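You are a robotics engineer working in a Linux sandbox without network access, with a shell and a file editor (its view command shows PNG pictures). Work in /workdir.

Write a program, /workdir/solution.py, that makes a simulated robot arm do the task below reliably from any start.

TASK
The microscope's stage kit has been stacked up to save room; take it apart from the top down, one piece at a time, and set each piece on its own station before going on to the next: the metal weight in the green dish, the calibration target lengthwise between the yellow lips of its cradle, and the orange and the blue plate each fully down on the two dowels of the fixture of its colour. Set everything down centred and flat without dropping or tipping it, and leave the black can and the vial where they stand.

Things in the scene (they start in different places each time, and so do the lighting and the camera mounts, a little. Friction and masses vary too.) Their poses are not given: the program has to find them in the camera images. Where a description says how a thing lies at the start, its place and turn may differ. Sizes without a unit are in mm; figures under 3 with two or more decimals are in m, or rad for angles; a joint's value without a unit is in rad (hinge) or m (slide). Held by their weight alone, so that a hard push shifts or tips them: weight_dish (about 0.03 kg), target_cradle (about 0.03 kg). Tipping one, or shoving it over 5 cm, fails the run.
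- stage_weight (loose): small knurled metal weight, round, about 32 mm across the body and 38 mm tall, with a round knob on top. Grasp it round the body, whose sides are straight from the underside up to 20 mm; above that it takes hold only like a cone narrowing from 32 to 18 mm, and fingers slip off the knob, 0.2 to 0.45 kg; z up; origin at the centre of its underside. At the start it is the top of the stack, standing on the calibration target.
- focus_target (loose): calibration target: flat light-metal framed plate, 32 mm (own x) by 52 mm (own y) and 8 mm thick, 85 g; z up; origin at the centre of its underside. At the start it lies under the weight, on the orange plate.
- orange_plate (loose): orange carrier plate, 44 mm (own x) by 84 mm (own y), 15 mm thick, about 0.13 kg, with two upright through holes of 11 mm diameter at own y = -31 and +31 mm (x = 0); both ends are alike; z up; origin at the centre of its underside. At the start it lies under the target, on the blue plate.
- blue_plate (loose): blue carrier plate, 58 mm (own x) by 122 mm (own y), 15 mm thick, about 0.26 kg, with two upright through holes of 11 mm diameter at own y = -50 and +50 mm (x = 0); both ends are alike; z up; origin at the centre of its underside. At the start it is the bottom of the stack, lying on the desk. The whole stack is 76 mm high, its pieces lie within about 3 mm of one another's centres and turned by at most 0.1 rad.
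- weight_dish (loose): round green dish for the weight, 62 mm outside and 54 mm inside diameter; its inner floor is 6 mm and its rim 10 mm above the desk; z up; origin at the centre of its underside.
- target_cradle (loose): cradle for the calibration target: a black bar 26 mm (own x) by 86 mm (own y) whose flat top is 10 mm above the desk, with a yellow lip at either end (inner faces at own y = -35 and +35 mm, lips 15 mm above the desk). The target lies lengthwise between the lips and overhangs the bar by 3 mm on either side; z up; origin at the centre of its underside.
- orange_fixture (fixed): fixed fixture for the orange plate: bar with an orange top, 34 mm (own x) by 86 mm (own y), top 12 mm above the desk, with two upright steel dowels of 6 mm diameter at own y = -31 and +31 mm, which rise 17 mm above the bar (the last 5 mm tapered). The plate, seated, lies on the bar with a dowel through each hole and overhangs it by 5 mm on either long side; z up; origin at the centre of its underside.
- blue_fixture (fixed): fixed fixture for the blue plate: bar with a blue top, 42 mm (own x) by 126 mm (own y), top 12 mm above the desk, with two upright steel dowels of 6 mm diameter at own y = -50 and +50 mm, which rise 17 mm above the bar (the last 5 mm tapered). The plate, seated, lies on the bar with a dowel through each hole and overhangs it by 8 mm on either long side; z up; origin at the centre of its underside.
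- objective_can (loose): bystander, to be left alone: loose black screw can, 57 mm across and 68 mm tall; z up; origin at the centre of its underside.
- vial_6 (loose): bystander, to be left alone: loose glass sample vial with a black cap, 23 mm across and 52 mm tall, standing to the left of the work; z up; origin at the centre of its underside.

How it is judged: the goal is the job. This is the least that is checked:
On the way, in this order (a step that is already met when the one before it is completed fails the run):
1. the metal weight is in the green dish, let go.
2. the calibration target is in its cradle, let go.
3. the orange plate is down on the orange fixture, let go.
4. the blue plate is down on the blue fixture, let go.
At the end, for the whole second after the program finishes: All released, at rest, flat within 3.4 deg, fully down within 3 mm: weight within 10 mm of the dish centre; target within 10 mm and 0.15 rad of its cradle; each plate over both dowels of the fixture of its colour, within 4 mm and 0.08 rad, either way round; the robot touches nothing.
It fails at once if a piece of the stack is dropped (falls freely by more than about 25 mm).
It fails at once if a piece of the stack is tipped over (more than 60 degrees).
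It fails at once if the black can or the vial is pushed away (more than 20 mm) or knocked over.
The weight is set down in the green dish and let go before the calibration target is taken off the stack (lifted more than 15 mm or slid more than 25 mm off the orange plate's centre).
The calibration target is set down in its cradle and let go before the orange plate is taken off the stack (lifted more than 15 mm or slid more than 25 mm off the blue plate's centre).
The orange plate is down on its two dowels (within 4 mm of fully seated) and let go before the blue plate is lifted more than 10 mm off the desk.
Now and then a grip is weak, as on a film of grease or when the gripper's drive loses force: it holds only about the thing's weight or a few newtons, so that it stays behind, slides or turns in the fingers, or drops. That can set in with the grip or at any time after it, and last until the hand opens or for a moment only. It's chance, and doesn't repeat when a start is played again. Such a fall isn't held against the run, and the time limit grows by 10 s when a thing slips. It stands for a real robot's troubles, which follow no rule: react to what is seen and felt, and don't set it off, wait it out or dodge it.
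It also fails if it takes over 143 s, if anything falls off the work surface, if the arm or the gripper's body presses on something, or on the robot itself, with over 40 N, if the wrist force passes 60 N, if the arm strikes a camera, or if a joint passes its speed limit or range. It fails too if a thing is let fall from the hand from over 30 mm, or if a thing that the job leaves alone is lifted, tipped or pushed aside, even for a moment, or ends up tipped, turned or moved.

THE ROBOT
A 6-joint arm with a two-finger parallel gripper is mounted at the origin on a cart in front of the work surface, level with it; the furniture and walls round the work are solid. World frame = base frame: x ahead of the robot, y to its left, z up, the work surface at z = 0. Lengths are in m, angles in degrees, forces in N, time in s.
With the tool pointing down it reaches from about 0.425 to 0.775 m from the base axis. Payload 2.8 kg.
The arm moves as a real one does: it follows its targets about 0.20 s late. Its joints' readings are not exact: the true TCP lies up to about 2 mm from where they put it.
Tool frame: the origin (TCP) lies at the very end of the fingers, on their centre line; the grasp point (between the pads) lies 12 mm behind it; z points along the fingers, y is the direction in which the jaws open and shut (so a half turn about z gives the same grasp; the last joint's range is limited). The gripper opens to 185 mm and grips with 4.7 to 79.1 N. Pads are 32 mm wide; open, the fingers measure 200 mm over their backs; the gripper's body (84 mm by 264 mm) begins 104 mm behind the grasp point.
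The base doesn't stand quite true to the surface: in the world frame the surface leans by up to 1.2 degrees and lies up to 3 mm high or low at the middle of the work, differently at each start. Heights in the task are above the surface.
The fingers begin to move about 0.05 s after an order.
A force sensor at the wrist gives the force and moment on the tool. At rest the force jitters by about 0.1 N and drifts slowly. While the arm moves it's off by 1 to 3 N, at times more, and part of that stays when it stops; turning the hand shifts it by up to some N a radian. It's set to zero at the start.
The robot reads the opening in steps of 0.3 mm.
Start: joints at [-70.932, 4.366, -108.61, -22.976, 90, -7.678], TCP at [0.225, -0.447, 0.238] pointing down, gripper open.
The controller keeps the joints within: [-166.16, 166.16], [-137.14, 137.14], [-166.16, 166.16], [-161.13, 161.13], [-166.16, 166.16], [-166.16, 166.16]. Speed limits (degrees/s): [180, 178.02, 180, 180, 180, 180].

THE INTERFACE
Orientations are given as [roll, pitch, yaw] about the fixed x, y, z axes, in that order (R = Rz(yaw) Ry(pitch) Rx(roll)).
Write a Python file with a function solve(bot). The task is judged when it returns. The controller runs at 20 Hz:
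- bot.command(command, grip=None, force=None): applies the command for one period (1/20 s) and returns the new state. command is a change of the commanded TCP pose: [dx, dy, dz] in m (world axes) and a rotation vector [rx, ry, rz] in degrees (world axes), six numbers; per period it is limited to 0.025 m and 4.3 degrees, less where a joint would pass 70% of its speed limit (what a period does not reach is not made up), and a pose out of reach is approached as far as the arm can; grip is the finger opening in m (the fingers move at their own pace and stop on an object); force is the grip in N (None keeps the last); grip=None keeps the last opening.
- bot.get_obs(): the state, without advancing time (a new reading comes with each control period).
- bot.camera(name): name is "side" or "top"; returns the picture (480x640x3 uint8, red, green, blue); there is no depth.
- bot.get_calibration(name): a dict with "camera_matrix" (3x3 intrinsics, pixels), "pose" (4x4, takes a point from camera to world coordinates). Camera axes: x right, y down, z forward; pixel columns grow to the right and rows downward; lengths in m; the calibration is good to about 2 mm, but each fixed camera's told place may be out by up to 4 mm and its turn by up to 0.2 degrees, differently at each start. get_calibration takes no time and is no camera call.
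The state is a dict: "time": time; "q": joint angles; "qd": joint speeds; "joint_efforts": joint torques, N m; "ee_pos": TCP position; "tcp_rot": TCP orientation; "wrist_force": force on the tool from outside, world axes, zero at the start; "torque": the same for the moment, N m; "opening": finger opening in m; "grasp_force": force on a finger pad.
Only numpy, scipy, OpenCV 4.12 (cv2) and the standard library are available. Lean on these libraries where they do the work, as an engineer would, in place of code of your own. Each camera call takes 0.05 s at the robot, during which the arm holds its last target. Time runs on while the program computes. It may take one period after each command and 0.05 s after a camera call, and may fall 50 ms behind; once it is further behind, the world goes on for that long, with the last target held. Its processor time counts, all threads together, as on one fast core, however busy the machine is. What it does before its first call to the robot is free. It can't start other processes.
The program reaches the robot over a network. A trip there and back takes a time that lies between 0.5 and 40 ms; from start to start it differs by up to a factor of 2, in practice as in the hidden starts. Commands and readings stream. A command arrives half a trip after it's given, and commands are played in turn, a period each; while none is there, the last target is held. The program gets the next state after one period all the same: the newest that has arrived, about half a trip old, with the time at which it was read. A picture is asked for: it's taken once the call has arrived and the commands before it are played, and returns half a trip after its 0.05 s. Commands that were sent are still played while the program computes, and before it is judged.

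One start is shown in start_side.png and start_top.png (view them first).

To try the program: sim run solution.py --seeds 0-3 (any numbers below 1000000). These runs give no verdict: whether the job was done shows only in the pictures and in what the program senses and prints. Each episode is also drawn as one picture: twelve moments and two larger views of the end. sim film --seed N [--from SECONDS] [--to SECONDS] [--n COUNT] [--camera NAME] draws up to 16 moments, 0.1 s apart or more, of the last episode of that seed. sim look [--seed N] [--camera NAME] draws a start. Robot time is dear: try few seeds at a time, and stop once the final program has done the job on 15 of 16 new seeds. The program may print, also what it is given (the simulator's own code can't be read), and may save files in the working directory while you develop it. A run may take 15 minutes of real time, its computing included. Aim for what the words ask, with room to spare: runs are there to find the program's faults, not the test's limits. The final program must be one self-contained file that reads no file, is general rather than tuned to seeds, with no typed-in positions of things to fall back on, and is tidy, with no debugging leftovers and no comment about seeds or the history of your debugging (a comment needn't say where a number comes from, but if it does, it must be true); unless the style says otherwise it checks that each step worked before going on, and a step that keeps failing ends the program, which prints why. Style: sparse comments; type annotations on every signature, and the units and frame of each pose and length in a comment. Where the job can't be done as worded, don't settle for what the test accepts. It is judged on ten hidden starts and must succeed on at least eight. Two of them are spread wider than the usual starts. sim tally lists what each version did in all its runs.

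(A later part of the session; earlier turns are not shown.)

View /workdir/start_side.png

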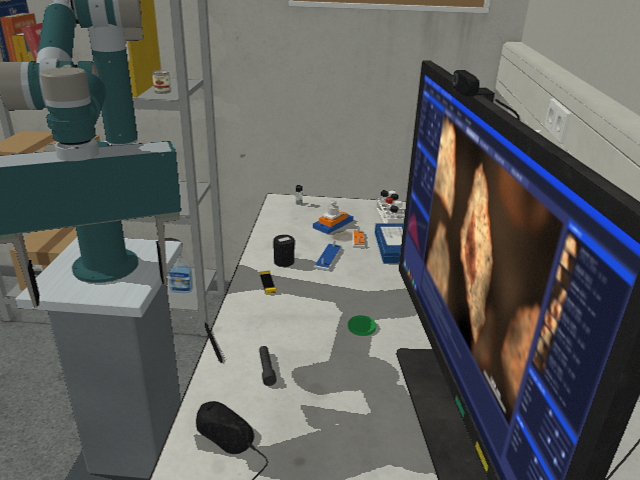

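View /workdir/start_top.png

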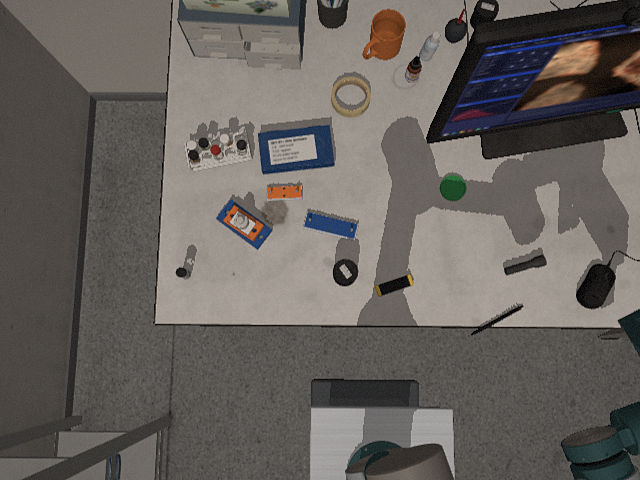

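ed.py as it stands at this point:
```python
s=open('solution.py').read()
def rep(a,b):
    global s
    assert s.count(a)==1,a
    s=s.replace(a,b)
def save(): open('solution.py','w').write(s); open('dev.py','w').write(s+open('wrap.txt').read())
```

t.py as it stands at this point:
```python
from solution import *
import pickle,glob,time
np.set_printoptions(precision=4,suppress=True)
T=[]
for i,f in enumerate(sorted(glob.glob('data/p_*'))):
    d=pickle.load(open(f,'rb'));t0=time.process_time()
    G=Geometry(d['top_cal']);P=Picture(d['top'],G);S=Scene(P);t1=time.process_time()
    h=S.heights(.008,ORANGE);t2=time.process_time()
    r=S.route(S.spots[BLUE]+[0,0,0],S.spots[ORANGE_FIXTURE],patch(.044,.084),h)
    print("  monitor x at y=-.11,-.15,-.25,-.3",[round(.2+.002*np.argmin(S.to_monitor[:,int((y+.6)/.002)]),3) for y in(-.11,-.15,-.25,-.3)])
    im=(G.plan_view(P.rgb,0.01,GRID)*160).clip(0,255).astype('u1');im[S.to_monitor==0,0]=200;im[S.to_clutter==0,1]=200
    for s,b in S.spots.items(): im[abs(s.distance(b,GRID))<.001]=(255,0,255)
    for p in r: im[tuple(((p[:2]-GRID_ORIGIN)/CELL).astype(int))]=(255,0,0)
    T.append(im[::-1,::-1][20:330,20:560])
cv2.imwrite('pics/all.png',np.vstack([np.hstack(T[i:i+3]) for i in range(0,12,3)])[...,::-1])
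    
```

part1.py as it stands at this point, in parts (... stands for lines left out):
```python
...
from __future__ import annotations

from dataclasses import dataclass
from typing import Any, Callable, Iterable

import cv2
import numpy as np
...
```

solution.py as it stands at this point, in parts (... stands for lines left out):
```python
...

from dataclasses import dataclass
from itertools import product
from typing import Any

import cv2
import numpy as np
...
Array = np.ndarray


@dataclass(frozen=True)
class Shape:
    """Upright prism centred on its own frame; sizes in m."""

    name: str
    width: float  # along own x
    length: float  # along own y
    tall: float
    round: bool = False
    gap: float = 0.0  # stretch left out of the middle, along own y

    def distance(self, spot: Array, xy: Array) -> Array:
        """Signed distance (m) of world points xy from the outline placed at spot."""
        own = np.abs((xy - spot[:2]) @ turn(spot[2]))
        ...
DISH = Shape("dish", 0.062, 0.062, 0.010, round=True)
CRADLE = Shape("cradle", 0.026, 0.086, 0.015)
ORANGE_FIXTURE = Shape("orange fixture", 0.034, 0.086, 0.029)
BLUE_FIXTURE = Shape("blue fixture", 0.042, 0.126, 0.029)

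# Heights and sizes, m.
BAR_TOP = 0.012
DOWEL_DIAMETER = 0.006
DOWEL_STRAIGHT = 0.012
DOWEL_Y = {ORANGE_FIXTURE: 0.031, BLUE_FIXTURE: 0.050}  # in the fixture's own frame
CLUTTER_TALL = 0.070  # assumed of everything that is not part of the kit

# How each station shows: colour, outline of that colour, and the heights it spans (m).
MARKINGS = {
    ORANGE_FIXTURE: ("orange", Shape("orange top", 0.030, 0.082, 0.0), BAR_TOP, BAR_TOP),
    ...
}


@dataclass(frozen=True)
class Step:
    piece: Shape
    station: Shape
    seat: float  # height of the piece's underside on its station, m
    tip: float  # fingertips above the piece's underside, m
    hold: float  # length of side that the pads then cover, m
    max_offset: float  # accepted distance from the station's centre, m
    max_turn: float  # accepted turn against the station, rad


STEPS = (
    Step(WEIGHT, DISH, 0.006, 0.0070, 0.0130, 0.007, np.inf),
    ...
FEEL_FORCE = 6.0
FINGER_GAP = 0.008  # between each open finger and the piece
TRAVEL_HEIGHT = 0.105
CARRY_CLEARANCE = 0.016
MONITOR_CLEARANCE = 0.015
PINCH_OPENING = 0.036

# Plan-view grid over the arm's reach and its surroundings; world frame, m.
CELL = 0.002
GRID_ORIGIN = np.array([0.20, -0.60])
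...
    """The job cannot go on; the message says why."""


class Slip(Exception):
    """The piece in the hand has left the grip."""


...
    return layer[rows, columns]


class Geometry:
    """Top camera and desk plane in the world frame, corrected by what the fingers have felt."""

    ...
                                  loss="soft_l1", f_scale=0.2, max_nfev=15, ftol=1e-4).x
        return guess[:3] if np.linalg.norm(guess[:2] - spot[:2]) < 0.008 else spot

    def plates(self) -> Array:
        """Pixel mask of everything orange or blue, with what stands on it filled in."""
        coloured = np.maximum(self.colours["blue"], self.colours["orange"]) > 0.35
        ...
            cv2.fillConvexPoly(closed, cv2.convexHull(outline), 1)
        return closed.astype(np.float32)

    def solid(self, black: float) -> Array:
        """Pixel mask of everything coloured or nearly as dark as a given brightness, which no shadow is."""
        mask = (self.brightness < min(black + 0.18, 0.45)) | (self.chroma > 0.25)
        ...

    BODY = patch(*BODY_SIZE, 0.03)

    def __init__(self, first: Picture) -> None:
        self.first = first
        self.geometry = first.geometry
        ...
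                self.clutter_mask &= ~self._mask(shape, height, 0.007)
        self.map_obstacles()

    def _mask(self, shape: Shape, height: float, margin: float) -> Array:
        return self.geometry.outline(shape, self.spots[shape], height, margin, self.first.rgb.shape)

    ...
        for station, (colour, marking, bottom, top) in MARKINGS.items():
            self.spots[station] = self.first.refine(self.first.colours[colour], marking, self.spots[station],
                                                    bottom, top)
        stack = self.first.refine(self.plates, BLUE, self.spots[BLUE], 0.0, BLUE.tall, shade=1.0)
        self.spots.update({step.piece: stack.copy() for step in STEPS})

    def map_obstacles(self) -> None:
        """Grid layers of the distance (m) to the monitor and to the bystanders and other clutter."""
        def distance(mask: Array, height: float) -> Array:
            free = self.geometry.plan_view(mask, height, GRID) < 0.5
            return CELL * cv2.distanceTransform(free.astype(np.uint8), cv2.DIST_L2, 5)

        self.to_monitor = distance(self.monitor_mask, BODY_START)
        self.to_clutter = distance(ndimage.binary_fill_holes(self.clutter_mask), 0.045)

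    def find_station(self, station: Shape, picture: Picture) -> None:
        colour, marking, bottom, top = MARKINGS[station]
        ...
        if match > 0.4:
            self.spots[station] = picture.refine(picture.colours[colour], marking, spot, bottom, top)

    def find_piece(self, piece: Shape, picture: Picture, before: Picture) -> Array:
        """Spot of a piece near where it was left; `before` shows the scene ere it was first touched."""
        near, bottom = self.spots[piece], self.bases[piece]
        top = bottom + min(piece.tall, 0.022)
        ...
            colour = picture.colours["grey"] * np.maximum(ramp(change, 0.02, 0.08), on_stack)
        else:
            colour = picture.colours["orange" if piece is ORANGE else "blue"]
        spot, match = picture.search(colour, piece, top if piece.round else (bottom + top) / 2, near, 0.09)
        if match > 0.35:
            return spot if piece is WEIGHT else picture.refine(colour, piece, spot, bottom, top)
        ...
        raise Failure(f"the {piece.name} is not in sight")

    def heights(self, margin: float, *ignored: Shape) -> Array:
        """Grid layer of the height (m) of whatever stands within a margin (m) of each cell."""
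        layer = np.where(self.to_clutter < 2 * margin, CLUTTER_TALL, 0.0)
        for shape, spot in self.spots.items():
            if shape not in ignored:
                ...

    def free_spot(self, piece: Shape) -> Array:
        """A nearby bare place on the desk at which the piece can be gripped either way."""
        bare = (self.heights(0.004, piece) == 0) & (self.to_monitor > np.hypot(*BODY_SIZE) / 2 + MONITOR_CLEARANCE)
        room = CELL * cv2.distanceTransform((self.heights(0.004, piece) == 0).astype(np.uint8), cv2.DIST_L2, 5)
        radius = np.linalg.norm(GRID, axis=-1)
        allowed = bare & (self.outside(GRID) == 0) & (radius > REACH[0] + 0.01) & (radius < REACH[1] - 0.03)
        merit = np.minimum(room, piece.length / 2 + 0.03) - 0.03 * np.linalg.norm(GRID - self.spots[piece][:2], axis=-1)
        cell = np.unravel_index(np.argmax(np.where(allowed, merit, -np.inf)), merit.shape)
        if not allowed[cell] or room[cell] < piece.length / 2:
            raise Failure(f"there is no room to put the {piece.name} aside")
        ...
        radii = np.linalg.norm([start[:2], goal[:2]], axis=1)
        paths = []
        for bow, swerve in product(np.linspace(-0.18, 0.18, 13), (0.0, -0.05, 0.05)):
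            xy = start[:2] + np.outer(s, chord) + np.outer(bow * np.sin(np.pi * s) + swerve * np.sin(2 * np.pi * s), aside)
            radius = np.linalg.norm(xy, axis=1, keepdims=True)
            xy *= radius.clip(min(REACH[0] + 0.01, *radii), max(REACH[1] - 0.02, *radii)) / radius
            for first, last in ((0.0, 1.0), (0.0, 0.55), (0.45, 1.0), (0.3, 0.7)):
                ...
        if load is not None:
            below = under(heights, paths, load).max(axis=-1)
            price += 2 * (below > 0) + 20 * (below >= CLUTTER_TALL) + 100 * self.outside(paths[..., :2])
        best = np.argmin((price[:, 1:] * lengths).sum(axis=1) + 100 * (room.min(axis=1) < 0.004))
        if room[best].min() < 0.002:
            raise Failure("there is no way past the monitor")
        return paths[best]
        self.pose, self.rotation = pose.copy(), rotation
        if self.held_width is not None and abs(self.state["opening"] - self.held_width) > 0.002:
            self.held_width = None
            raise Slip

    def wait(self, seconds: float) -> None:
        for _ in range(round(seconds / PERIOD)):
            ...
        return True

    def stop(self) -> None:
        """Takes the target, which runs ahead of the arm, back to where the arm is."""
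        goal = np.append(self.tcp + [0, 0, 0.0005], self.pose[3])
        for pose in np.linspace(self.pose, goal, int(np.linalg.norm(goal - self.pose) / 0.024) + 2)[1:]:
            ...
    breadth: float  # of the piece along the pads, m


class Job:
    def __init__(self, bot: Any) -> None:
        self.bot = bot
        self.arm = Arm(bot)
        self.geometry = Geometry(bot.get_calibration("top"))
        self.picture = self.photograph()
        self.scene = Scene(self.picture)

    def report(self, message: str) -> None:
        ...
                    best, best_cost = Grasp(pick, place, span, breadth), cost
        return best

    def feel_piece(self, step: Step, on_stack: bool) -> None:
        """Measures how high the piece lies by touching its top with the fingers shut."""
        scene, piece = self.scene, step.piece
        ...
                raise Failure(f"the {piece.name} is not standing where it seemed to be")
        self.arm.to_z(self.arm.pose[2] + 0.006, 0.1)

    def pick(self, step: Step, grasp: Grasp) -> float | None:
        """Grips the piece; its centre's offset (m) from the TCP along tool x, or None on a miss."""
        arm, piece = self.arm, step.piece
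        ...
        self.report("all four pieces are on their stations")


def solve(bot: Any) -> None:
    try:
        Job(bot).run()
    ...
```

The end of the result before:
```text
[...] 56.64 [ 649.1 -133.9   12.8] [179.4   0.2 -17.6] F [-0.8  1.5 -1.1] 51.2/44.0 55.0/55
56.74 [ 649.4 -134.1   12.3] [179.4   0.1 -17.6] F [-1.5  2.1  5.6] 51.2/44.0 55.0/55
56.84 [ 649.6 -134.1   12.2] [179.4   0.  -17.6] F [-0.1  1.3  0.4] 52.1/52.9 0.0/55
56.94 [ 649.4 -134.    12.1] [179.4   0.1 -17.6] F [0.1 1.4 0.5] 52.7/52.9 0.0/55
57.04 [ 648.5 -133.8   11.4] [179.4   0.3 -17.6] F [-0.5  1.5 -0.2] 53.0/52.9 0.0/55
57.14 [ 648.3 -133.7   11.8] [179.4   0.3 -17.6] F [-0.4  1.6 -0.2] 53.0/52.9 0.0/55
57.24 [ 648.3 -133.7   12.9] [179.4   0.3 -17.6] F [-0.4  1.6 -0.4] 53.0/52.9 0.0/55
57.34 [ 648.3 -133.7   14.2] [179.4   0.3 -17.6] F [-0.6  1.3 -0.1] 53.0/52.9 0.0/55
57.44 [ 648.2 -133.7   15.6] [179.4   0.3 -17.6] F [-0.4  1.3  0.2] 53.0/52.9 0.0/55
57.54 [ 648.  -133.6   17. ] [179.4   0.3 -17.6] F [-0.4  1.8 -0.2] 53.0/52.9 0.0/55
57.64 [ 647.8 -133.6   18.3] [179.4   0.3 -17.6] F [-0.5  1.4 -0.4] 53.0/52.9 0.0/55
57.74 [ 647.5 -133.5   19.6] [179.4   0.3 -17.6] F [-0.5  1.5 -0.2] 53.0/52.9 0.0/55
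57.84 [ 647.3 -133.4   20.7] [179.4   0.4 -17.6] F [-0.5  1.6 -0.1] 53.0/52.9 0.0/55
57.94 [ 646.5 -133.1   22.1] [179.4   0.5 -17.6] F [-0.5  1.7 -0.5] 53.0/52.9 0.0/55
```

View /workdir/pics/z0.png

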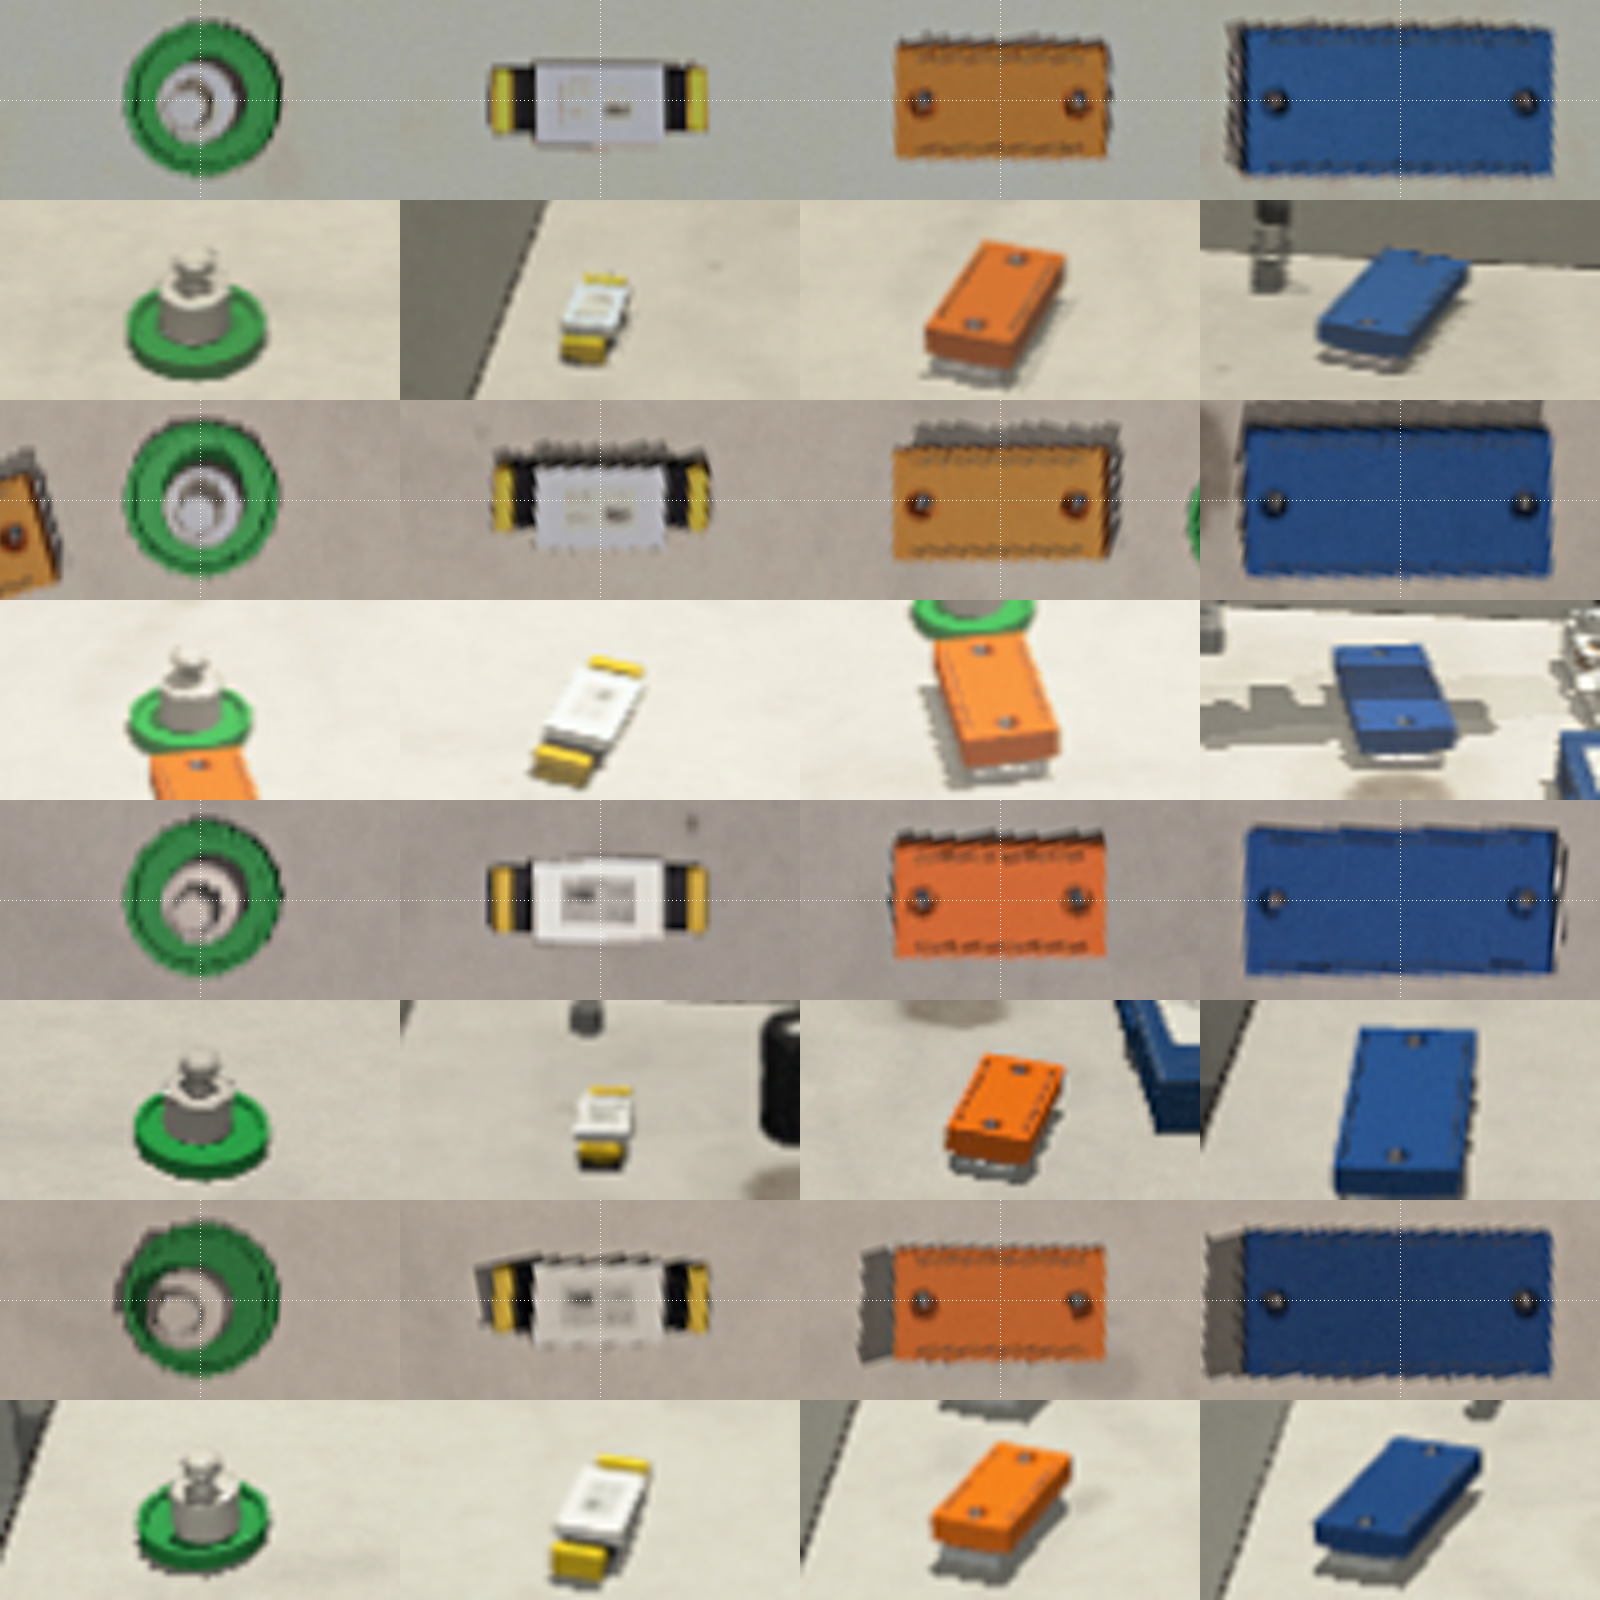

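```bash
cd /workdir; python3 - <<'E'
from ed import *
import ed,re
rep("from typing import Any\n","from typing import Any, Callable\n")
rep('''BLUE_FIXTURE = Shape("blue fixture", 0.042, 0.126, 0.029)
''','''BLUE_FIXTURE = Shape("blue fixture", 0.042, 0.126, 0.029)
CAN = Shape("can", 0.057, 0.057, 0.068, round=True)
''')
rep("CARRY_CLEARANCE = 0.016","CARRY_CLEARANCE = 0.020")
a=ed.s.index("    def plates(self)");b=ed.s.index("    def solid(self")
ed.s=ed.s[:a]+ed.s[b:]
a=ed.s.index("    def __init__(self, first: Picture)");b=ed.s.index("    def _mask(self")
ed.s=ed.s[:a]+'''    def __init__(self, first: Picture, wrist: Callable[[Array], Array]) -> None:
        self.first, self.geometry, self.wrist = first, first.geometry, wrist
        self.spots: dict[Shape, Array] = {}
        self.bases: dict[Shape, float] = dict.fromkeys(MARKINGS, 0.0)  # heights of the undersides, m
        height = 0.0
        for step in reversed(STEPS):
            self.bases[step.piece] = height
            height += step.piece.tall
        for station, (colour, marking, _, top) in MARKINGS.items():
            self.spots[station], match = first.search(first.colours[colour], marking, top)
            if match < 0.45:
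                raise Failure(f"the {station.name} is not in sight")
        self.stack_mask = self._find_stack()
        self.survey()
        self.monitor_mask, self.clutter_mask = self._find_obstacles()
        self.map_obstacles()

    def _find_stack(self) -> Array:
        """Notes the stack's rough spot; returns a pixel mask in which it is a filled rectangle."""
        first = self.first
        fixtures = self._mask(ORANGE_FIXTURE, BAR_TOP, 0.003) | self._mask(BLUE_FIXTURE, BAR_TOP, 0.003)
        self.spots[ORANGE], _ = first.search(first.colours["orange"] * ~fixtures, ORANGE, self.bases[TARGET])
        coloured = (np.maximum(first.colours["blue"], first.colours["orange"]) > 0.35) & ~fixtures
        mask = ndimage.binary_closing(coloured | self._mask(ORANGE, self.bases[TARGET], -0.003), np.ones((3, 3)))
        mask = ndimage.binary_fill_holes(mask).astype(np.float32)
        self.spots[BLUE], match = first.search(mask, BLUE, BLUE.tall / 2, self.spots[ORANGE], 0.02)
        if match < 0.6:
            raise Failure("the stack is not in sight")
        return mask

    def _find_obstacles(self) -> tuple[Array, Array]:
        """Pixel masks of the monitor and of all that is not part of the kit."""
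        first = self.first
        solid = first.solid(float(np.median(first.brightness[self._mask(CRADLE, 0.010, -0.008)])))
        dark = ramp(first.brightness, 0.6, 0.35) * ramp(first.chroma, 0.2, 0.1)
        can, _ = first.search(dark, CAN, CAN.tall / 2)
        clutter = solid | ((dark > 0.5) & self.geometry.outline(CAN, can, CAN.tall / 2, 0.008, dark.shape))
        for shape, base in self.bases.items():
            for height in (base, base + min(shape.tall, 0.015)):
                clutter &= ~self._mask(shape, height, 0.007)
        return first.monitor(solid), ndimage.binary_fill_holes(clutter)

'''+ed.s[b:]
rep("self.first.refine(self.plates,","self.first.refine(self.stack_mask,")
rep("distance(ndimage.binary_fill_holes(self.clutter_mask), 0.045)","distance(self.clutter_mask, 0.045)")
rep("self.to_clutter < 2 * margin","self.to_clutter < 3 * margin")
rep('''        """Grid layer of the height (m) of whatever stands within a margin (m) of each cell."""''','''        """Grid layer of the height (m) of what stands within a margin (m), for clutter thrice that."""''')
rep('''        bare = (self.heights(0.004, piece) == 0) & (self.to_monitor > np.hypot(*BODY_SIZE) / 2 + MONITOR_CLEARANCE)
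        room = CELL * cv2.distanceTransform((self.heights(0.004, piece) == 0).astype(np.uint8), cv2.DIST_L2, 5)
        radius = np.linalg.norm(GRID, axis=-1)
        allowed = bare & (self.outside(GRID) == 0) & (radius > REACH[0] + 0.01) & (radius < REACH[1] - 0.03)
        merit = np.minimum(room, piece.length / 2 + 0.03) - 0.03 * np.linalg.norm(GRID - self.spots[piece][:2], axis=-1)
''','''        room = distance_to(self.heights(0.004, piece) > 0)
        radius = np.linalg.norm(GRID, axis=-1)
        allowed = (self.outside(GRID) == 0) & (radius > REACH[0] + 0.01) & (radius < REACH[1] - 0.03)
        allowed &= self.to_monitor > np.hypot(*BODY_SIZE) / 2 + MONITOR_CLEARANCE
        detour = np.linalg.norm(GRID - self.spots[piece][:2], axis=-1)
        merit = np.minimum(room, piece.length / 2 + 0.025) - 0.03 * detour
''')
rep('''        def distance(mask: Array, height: float) -> Array:
            free = self.geometry.plan_view(mask, height, GRID) < 0.5
            return CELL * cv2.distanceTransform(free.astype(np.uint8), cv2.DIST_L2, 5)

        self.to_monitor = distance(self.monitor_mask, BODY_START)
        self.to_clutter = distance(self.clutter_mask, 0.045)
''','''        self.to_monitor = distance_to(self.geometry.plan_view(self.monitor_mask, BODY_START, GRID) > 0.5)
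        self.to_clutter = distance_to(self.geometry.plan_view(self.clutter_mask, CLUTTER_SEEN_AT, GRID) > 0.5)
''')
rep('''CLUTTER_TALL = 0.070  # assumed of everything that is not part of the kit
''','''CLUTTER_TALL = 0.070  # assumed of everything that is not part of the kit
CLUTTER_SEEN_AT = 0.045  # the height of the vial's cap, where the can is solid too
''')
rep('''class Geometry:''','''def distance_to(mask: Array) -> Array:
    """Grid layer of the distance (m) to the nearest set cell."""
    return CELL * cv2.distanceTransform((~mask).astype(np.uint8), cv2.DIST_L2, 5)


class Geometry:''')
rep('''        best = np.argmin((price[:, 1:] * lengths).sum(axis=1) + 100 * (room.min(axis=1) < 0.004))
''','''        barred = (room.min(axis=1) < 0.004) | (np.abs(self.wrist(paths)).max(axis=1) > WRIST_RANGE + 0.03)
        best = np.argmin((price[:, 1:] * lengths).sum(axis=1) + 100 * barred)
''')
rep('''            xy = start[:2] + np.outer(s, chord) + np.outer(bow * np.sin(np.pi * s) + swerve * np.sin(2 * np.pi * s), aside)
''','''            sideways = bow * np.sin(np.pi * s) + swerve * np.sin(2 * np.pi * s)
            xy = start[:2] + np.outer(s, chord) + np.outer(sideways, aside)
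''')
rep("Scene(self.picture)","Scene(self.picture, self.arm.wrist)\n        self.before: dict[Shape, Picture] = {}  # the scene just before each piece was first touched")
rep('''def find_piece(self, piece: Shape, picture: Picture, before: Picture) -> Array:
        """Spot of a piece near where it was left; `before` shows the scene ere it was first touched."""''','''def find_piece(self, piece: Shape, picture: Picture, before: Picture, radius: float) -> Array:
        """Spot of a piece within a radius (m) of where it was left. The metal pieces are told from
        the desk by comparison with a picture from before they were moved."""''')
rep("near, 0.09)","near, radius)")
rep('''        """Takes the target, which runs ahead of the arm, back to where the arm is."""''','''        """Takes the command, which runs ahead of the arm, back to where the arm is."""''')

a=ed.s.index("    def pick(self");b=ed.s.index("def solve(bot")
ed.s=ed.s[:a]+'''    def pick(self, step: Step, grasp: Grasp) -> Hold | None:
        """Grips the piece; None on a miss."""
        arm, piece = self.arm, step.piece
        spot, base = self.scene.spots[piece], self.scene.bases[piece]
        opening = grasp.span + (3 if piece.round else 2) * FINGER_GAP
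        hand = np.append(spot[:2], grasp.pick_yaw)
        if np.linalg.norm(arm.spot[:2] - spot[:2]) < 0.012 and abs(arm.spot[2] - hand[2]) < 0.3:
            arm.open(opening)
            arm.move(np.insert(hand, 2, arm.pose[2]), 0.1)
        else:
            self.travel(hand, opening)
            arm.to_z(self.z(spot, base + piece.tall + 0.005), 0.25)
        arm.settle(0.002)
        deepest = self.z(spot, base + step.tip)
        if piece.round and not arm.follow(np.insert(hand, 2, deepest + step.hold), 0.03, guard=4.0):
            return None
        if not arm.follow(np.insert(hand, 2, deepest), 0.012, guard=4.0):
            if arm.tcp[2] > deepest + step.hold - 0.004:
                return None
            arm.to_z(arm.pose[2] + 0.001, 0.02)
        arm.settle(0.0006)
        width = arm.close(grasp.span - 0.008, GRIP_FORCE)
        if abs(width - grasp.span) > 0.004:
            arm.open(opening)
            return None
        arm.held_width = width
        offset = (spot[:2] - arm.tcp[:2]) @ turn(grasp.pick_yaw)[:, 0]
        return Hold(step, grasp, float(offset), arm.tcp[2] - self.z(spot, base))

    def carry(self, hold: Hold, goal: Array) -> None:
        """Carries the piece low over the desk until its centre is above world xy = goal[:2]."""
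        arm, piece, grasp = self.arm, hold.step.piece, hold.grasp
        hand = np.append(goal[:2] - hold.offset * turn(grasp.place_yaw)[:, 0], grasp.place_yaw)
        load = np.vstack([patch(grasp.breadth, grasp.span), patch(PAD_WIDTH, grasp.span + 2 * FINGER_THICKNESS)])
        heights = self.scene.heights(0.008, piece)
        path = self.scene.route(arm.spot, hand, load, heights)
        below = under(heights, path, load).max(axis=1)
        below[0] = max(below[0], self.scene.bases[piece])
        # High enough that the fingers would pass over the piece if it fell.
        needed = below + max(CARRY_CLEARANCE, piece.tall - hold.tip + 0.003)
        along = np.append(0, np.cumsum(np.linalg.norm(np.diff(path, axis=0) * [1, 1, 0.06], axis=1)))
        profile = (needed - 0.5 * (np.abs(along[:, None] - along) - 0.025).clip(0)).max(axis=1)
        poses = np.insert(path, 2, self.geometry.desk(path[:, :2]) + profile + hold.tip, axis=1)
        if not (arm.follow(poses[0], 0.06) and arm.follow(poses, 0.2)):
            raise Mishap("caught on something")

    def set_down(self, hold: Hold, height: float, on_dowels: bool) -> float | None:
        """Lowers the piece until it is borne. Returns how far (m) above the given height that was,
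        -inf if nothing was felt, or None if it will not go over the dowels."""
        arm, step = self.arm, hold.step
        z, doubt = self.z(arm.pose, height) + hold.tip, self.geometry.doubt(arm.pose[:2])
        # The slow approach starts high enough for a piece that has slid down in the fingers.
        highest = z + (step.station.tall - height if on_dowels else 0.0) + step.hold + doubt
        if not arm.follow(np.array([*arm.pose[:2], min(arm.pose[2], highest), arm.pose[3]]), 0.06, guard=8.0):
            raise Mishap("caught on something")
        centre = arm.pose.copy()
        ring = np.radians([0, 180, 60, 240, 120, 300]) + centre[3]
        for shift in [np.zeros(2), *(SEARCH_RADIUS * np.column_stack([np.cos(ring), np.sin(ring)]))]:
            arm.move(np.array([*(centre[:2] + shift), *arm.pose[2:]]), 0.05)
            arm.settle()
            felt = arm.touch(z - doubt - 0.002, threshold=6.0 if on_dowels else 2.5)
            if felt is None:
                return -np.inf
            if not on_dowels or felt - z < DOWEL_STRAIGHT - 0.001:
                return felt - z
            self.report(f"the {step.piece.name} stands on a dowel")
            arm.to_z(felt + 0.005, 0.05)
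        return None

    def release(self, hold: Hold) -> None:
        arm, piece, grasp = self.arm, hold.step.piece, hold.grasp
        # Fingers at the target's ends have under 3 mm to open before they wedge between the lips.
        between_lips = piece is TARGET and grasp.span > grasp.breadth
        arm.open(grasp.span + (0.0009 if between_lips else 2 * FINGER_GAP))
        arm.wait(0.2 if between_lips else 0.05)
        arm.to_z(arm.pose[2] + piece.tall - hold.tip + 0.003, 0.015 if between_lips else 0.08)

    def recover(self, hold: Hold) -> None:
        """Stops after a mishap, and sets the piece down on the spot if it still hangs in the fingers."""
        arm, scene, piece = self.arm, self.scene, hold.step.piece
        lost = arm.tcp[:2]
        arm.held_width = None
        if arm.pose[2] < arm.tcp[2]:
            arm.step(np.array([*arm.pose[:2], arm.tcp[2] + 0.001, arm.pose[3]]))
        arm.wait(0.45)
        if arm.state["opening"] > arm.opening + 0.0015:
            arm.touch(self.z(arm.pose, hold.tip))
            lost = arm.tcp[:2]
        self.release(hold)
        if np.linalg.norm(lost - scene.spots[piece][:2]) > 0.012:
            scene.spots[piece], scene.bases[piece] = np.append(lost, scene.spots[piece][2]), 0.0

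    def transfer(self, step: Step, aside: bool) -> bool:
        """Takes the piece to its station, or aside if told to or if no one grasp suits both ends.
        True if it was felt to come down flush on its station."""
        scene, piece = self.scene, step.piece
        goal, height = scene.spots[step.station], step.seat
        grasp = None if aside else self.choose_grasp(step, goal, height)
        if grasp is None:
            aside, goal, height = True, scene.free_spot(piece), 0.0
            grasp = self.choose_grasp(step, goal, height)
            self.report(f"putting the {piece.name} aside to grip it afresh")
        if grasp is None:
            raise Failure(f"the hand cannot get at the {piece.name}")
        hold = self.pick(step, grasp)
        if hold is None:
            self.report(f"missed the {piece.name}")
            return False
        try:
            self.carry(hold, goal)
            early = self.set_down(hold, height, on_dowels=step.station in DOWEL_Y and not aside)
            if early is None:
                self.report(f"the {piece.name} will not go on; putting it aside")
                scene.spots[piece] = goal
                aside, goal, height = True, scene.free_spot(piece), 0.0
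                self.carry(hold, goal)
                early = self.set_down(hold, height, on_dowels=False)
        except Mishap as mishap:
            self.report(f"the {piece.name} {mishap}")
            self.recover(hold)
            return False
        scene.spots[piece], scene.bases[piece] = goal, height
        self.release(hold)
        self.report(f"set the {piece.name} down, {1000 * early:+.1f} mm from the expected height"
                    if np.isfinite(early) else f"set the {piece.name} down without feeling it land")
        return not aside and abs(early) < self.height_tolerance(goal)

    def height_tolerance(self, spot: Array) -> float:
        """How near (m) a felt height must be to the expected one; less than any rim or lip is tall."""
        return min(self.geometry.doubt(spot[:2]) + 0.0005, 0.0035)

    def locate(self, piece: Shape, radius: float = 0.09) -> None:
        self.scene.spots[piece] = self.scene.find_piece(piece, self.picture, self.before[piece], radius)

    def offset(self, step: Step) -> Array:
        """Distance (m) and turn (rad) between the piece and its station."""
        difference = self.scene.spots[step.piece] - self.scene.spots[step.station]
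        return np.array([np.linalg.norm(difference[:2]), abs(half_turns(difference[2]))])

    def centred(self, step: Step) -> bool:
        return bool((self.offset(step) < [step.max_offset, step.max_turn]).all())

    def lies_flat(self, piece: Shape) -> bool:
        """Whether the piece's felt height is that of the desk or of another piece's top."""
        scene, spot = self.scene, self.scene.spots[piece]
        levels = [0.0] + [scene.bases[other] + other.tall for other in (ORANGE, BLUE)
                          if other is not piece and other.distance(scene.spots[other], spot[:2]) < 0]
        return min(abs(scene.bases[piece] - level) for level in levels) < self.geometry.doubt(spot[:2]) + 0.001

    def place(self, step: Step) -> None:
        """Moves the piece until it is both seen and felt to be on its station."""
        scene, piece = self.scene, step.piece
        askew = False
        for _ in range(ATTEMPTS):
            flush = self.transfer(step, askew)
            self.look()
            for station in (DISH, CRADLE):
                scene.find_station(station, self.picture)
            self.locate(piece)
            if not (flush and self.centred(step)):
                self.feel_piece(step)
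                self.locate(piece)
                flush = abs(scene.bases[piece] - step.seat) < self.height_tolerance(scene.spots[piece])
            if flush and self.centred(step):
                self.report(f"the {piece.name} is on the {step.station.name}, "
                            f"{1000 * self.offset(step)[0]:.1f} mm off centre")
                return
            askew = not (piece.round or flush or self.lies_flat(piece))
        raise Failure(f"the {piece.name} is not on the {step.station.name} after {ATTEMPTS} attempts")

    def run(self) -> None:
        stack = self.scene.spots[BLUE][:2]
        for fixture in sorted(DOWEL_Y, key=lambda shape: -np.linalg.norm(self.scene.spots[shape][:2] - stack)):
            self.feel_fixture(fixture)
        self.feel_stack()
        for step in STEPS:
            self.before[step.piece] = self.picture
            if step.piece is not WEIGHT:
                self.locate(step.piece)
            self.place(step)
        self.rise()
        self.arm.wait(0.3)
        for step in STEPS:
            self.locate(step.piece, 0.02)
            if self.offset(step)[0] > step.max_offset + 0.002:
                raise Failure(f"the {step.piece.name} has since been moved off the {step.station.name}'s centre")
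        self.report("all four pieces are on their stations")


'''+ed.s[b:]
a=ed.s.index("    def feel_piece(self");b=ed.s.index("    def pick(self")
ed.s=ed.s[:a]+'''    def touch_piece(self, step: Step, height: float, above: float, below: float) -> float:
        """z (m) of the piece's top, felt with the fingers shut from above to below a height (m)."""
        spot = self.scene.spots[step.piece]
        grasp = self.choose_grasp(step, self.scene.spots[step.station], step.seat)
        grasp = grasp or self.choose_grasp(step, spot, self.scene.bases[step.piece])
        if grasp is None:
            raise Failure(f"the hand cannot get at the {step.piece.name}")
        self.travel(np.append(spot[:2], grasp.pick_yaw), 0.0)
        felt = self.feel_top(spot, height, above, below)
        self.arm.to_z(felt + 0.006, 0.1)
        return felt

    def feel_stack(self) -> None:
        """Completes the desk plane with the stack's top, and squares the hand to that plane."""
        geometry, top = self.geometry, self.scene.bases[WEIGHT] + WEIGHT.tall
        geometry.levels.append((self.scene.spots[WEIGHT][:2], self.touch_piece(STEPS[0], top, 0.0, 0.0) - top))
        geometry.refit()
        self.scene.survey()
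        self.arm.lean = Rotation.from_rotvec([geometry.slope[1], -geometry.slope[0], 0])

    def feel_piece(self, step: Step) -> None:
        """Measures how high the piece lies."""
        scene, piece = self.scene, step.piece
        spot = scene.spots[piece]
        beneath = under(scene.heights(0.002, piece), spot, patch(piece.width, piece.length, 0.006))
        felt = self.touch_piece(step, piece.tall, beneath[beneath < CLUTTER_TALL].max(initial=0) + 0.002, 0.006)
        scene.bases[piece] = felt - self.z(spot, piece.tall)
        if scene.bases[piece] < -self.geometry.doubt(spot[:2]) - 0.002:
            raise Failure(f"the {piece.name} is not standing where it seemed to be")

'''+ed.s[b:]
rep('''class Job:
''','''@dataclass(frozen=True)
class Hold:
    step: Step
    grasp: Grasp
    offset: float  # of the piece's centre from the TCP along tool x, m
    tip: float  # fingertips above the piece's underside, m


class Job:
    """Calibrates, then moves the pieces one by one."""

''')
rep('''class Slip(Exception):
    """The piece in the hand has left the grip."""''','''class Mishap(Exception):
    """Something befell the piece in the hand; the message says what."""''')
rep("            raise Slip\n","            raise Mishap(\"slipped\")\n")
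rep("PINCH_OPENING = 0.036\n","PINCH_OPENING = 0.036\nSEARCH_RADIUS = 0.004  # of the ring of places tried when a plate misses its dowels\n")
save()
E
sed -i 's/S=Scene(P)/S=Scene(P,lambda s:s[...,0]*0)/; s/    print("  monitor.*/    print(i,S.spots[BLUE],round(t1-t0,2))/' t.py; python3 t.py; awk 'length>120' solution.py; python3 -m pyflakes solution.py 2>&1 | head
```

View /workdir/pics/all.png

```text
0 [ 0.5424 -0.1631  0.6071] 0.6
1 [0.6493 0.0464 0.2093] 0.63
2 [ 0.5909  0.3226 -0.2223] 0.59
3 [0.5069 0.0198 0.1085] 0.61
4 [ 0.6831 -0.0588 -1.024 ] 0.58
5 [ 0.5201 -0.1375 -0.6416] 0.61
6 [0.5512 0.1789 1.3092] 0.6
7 [ 0.6315  0.0271 -0.5411] 0.6
8 [0.406  0.281  0.5282] 0.56
9 [0.511  0.1946 1.3984] 0.55
10 [0.5167 0.1967 0.3352] 0.6
11 [0.5796 0.1652 0.4577] 0.61
```

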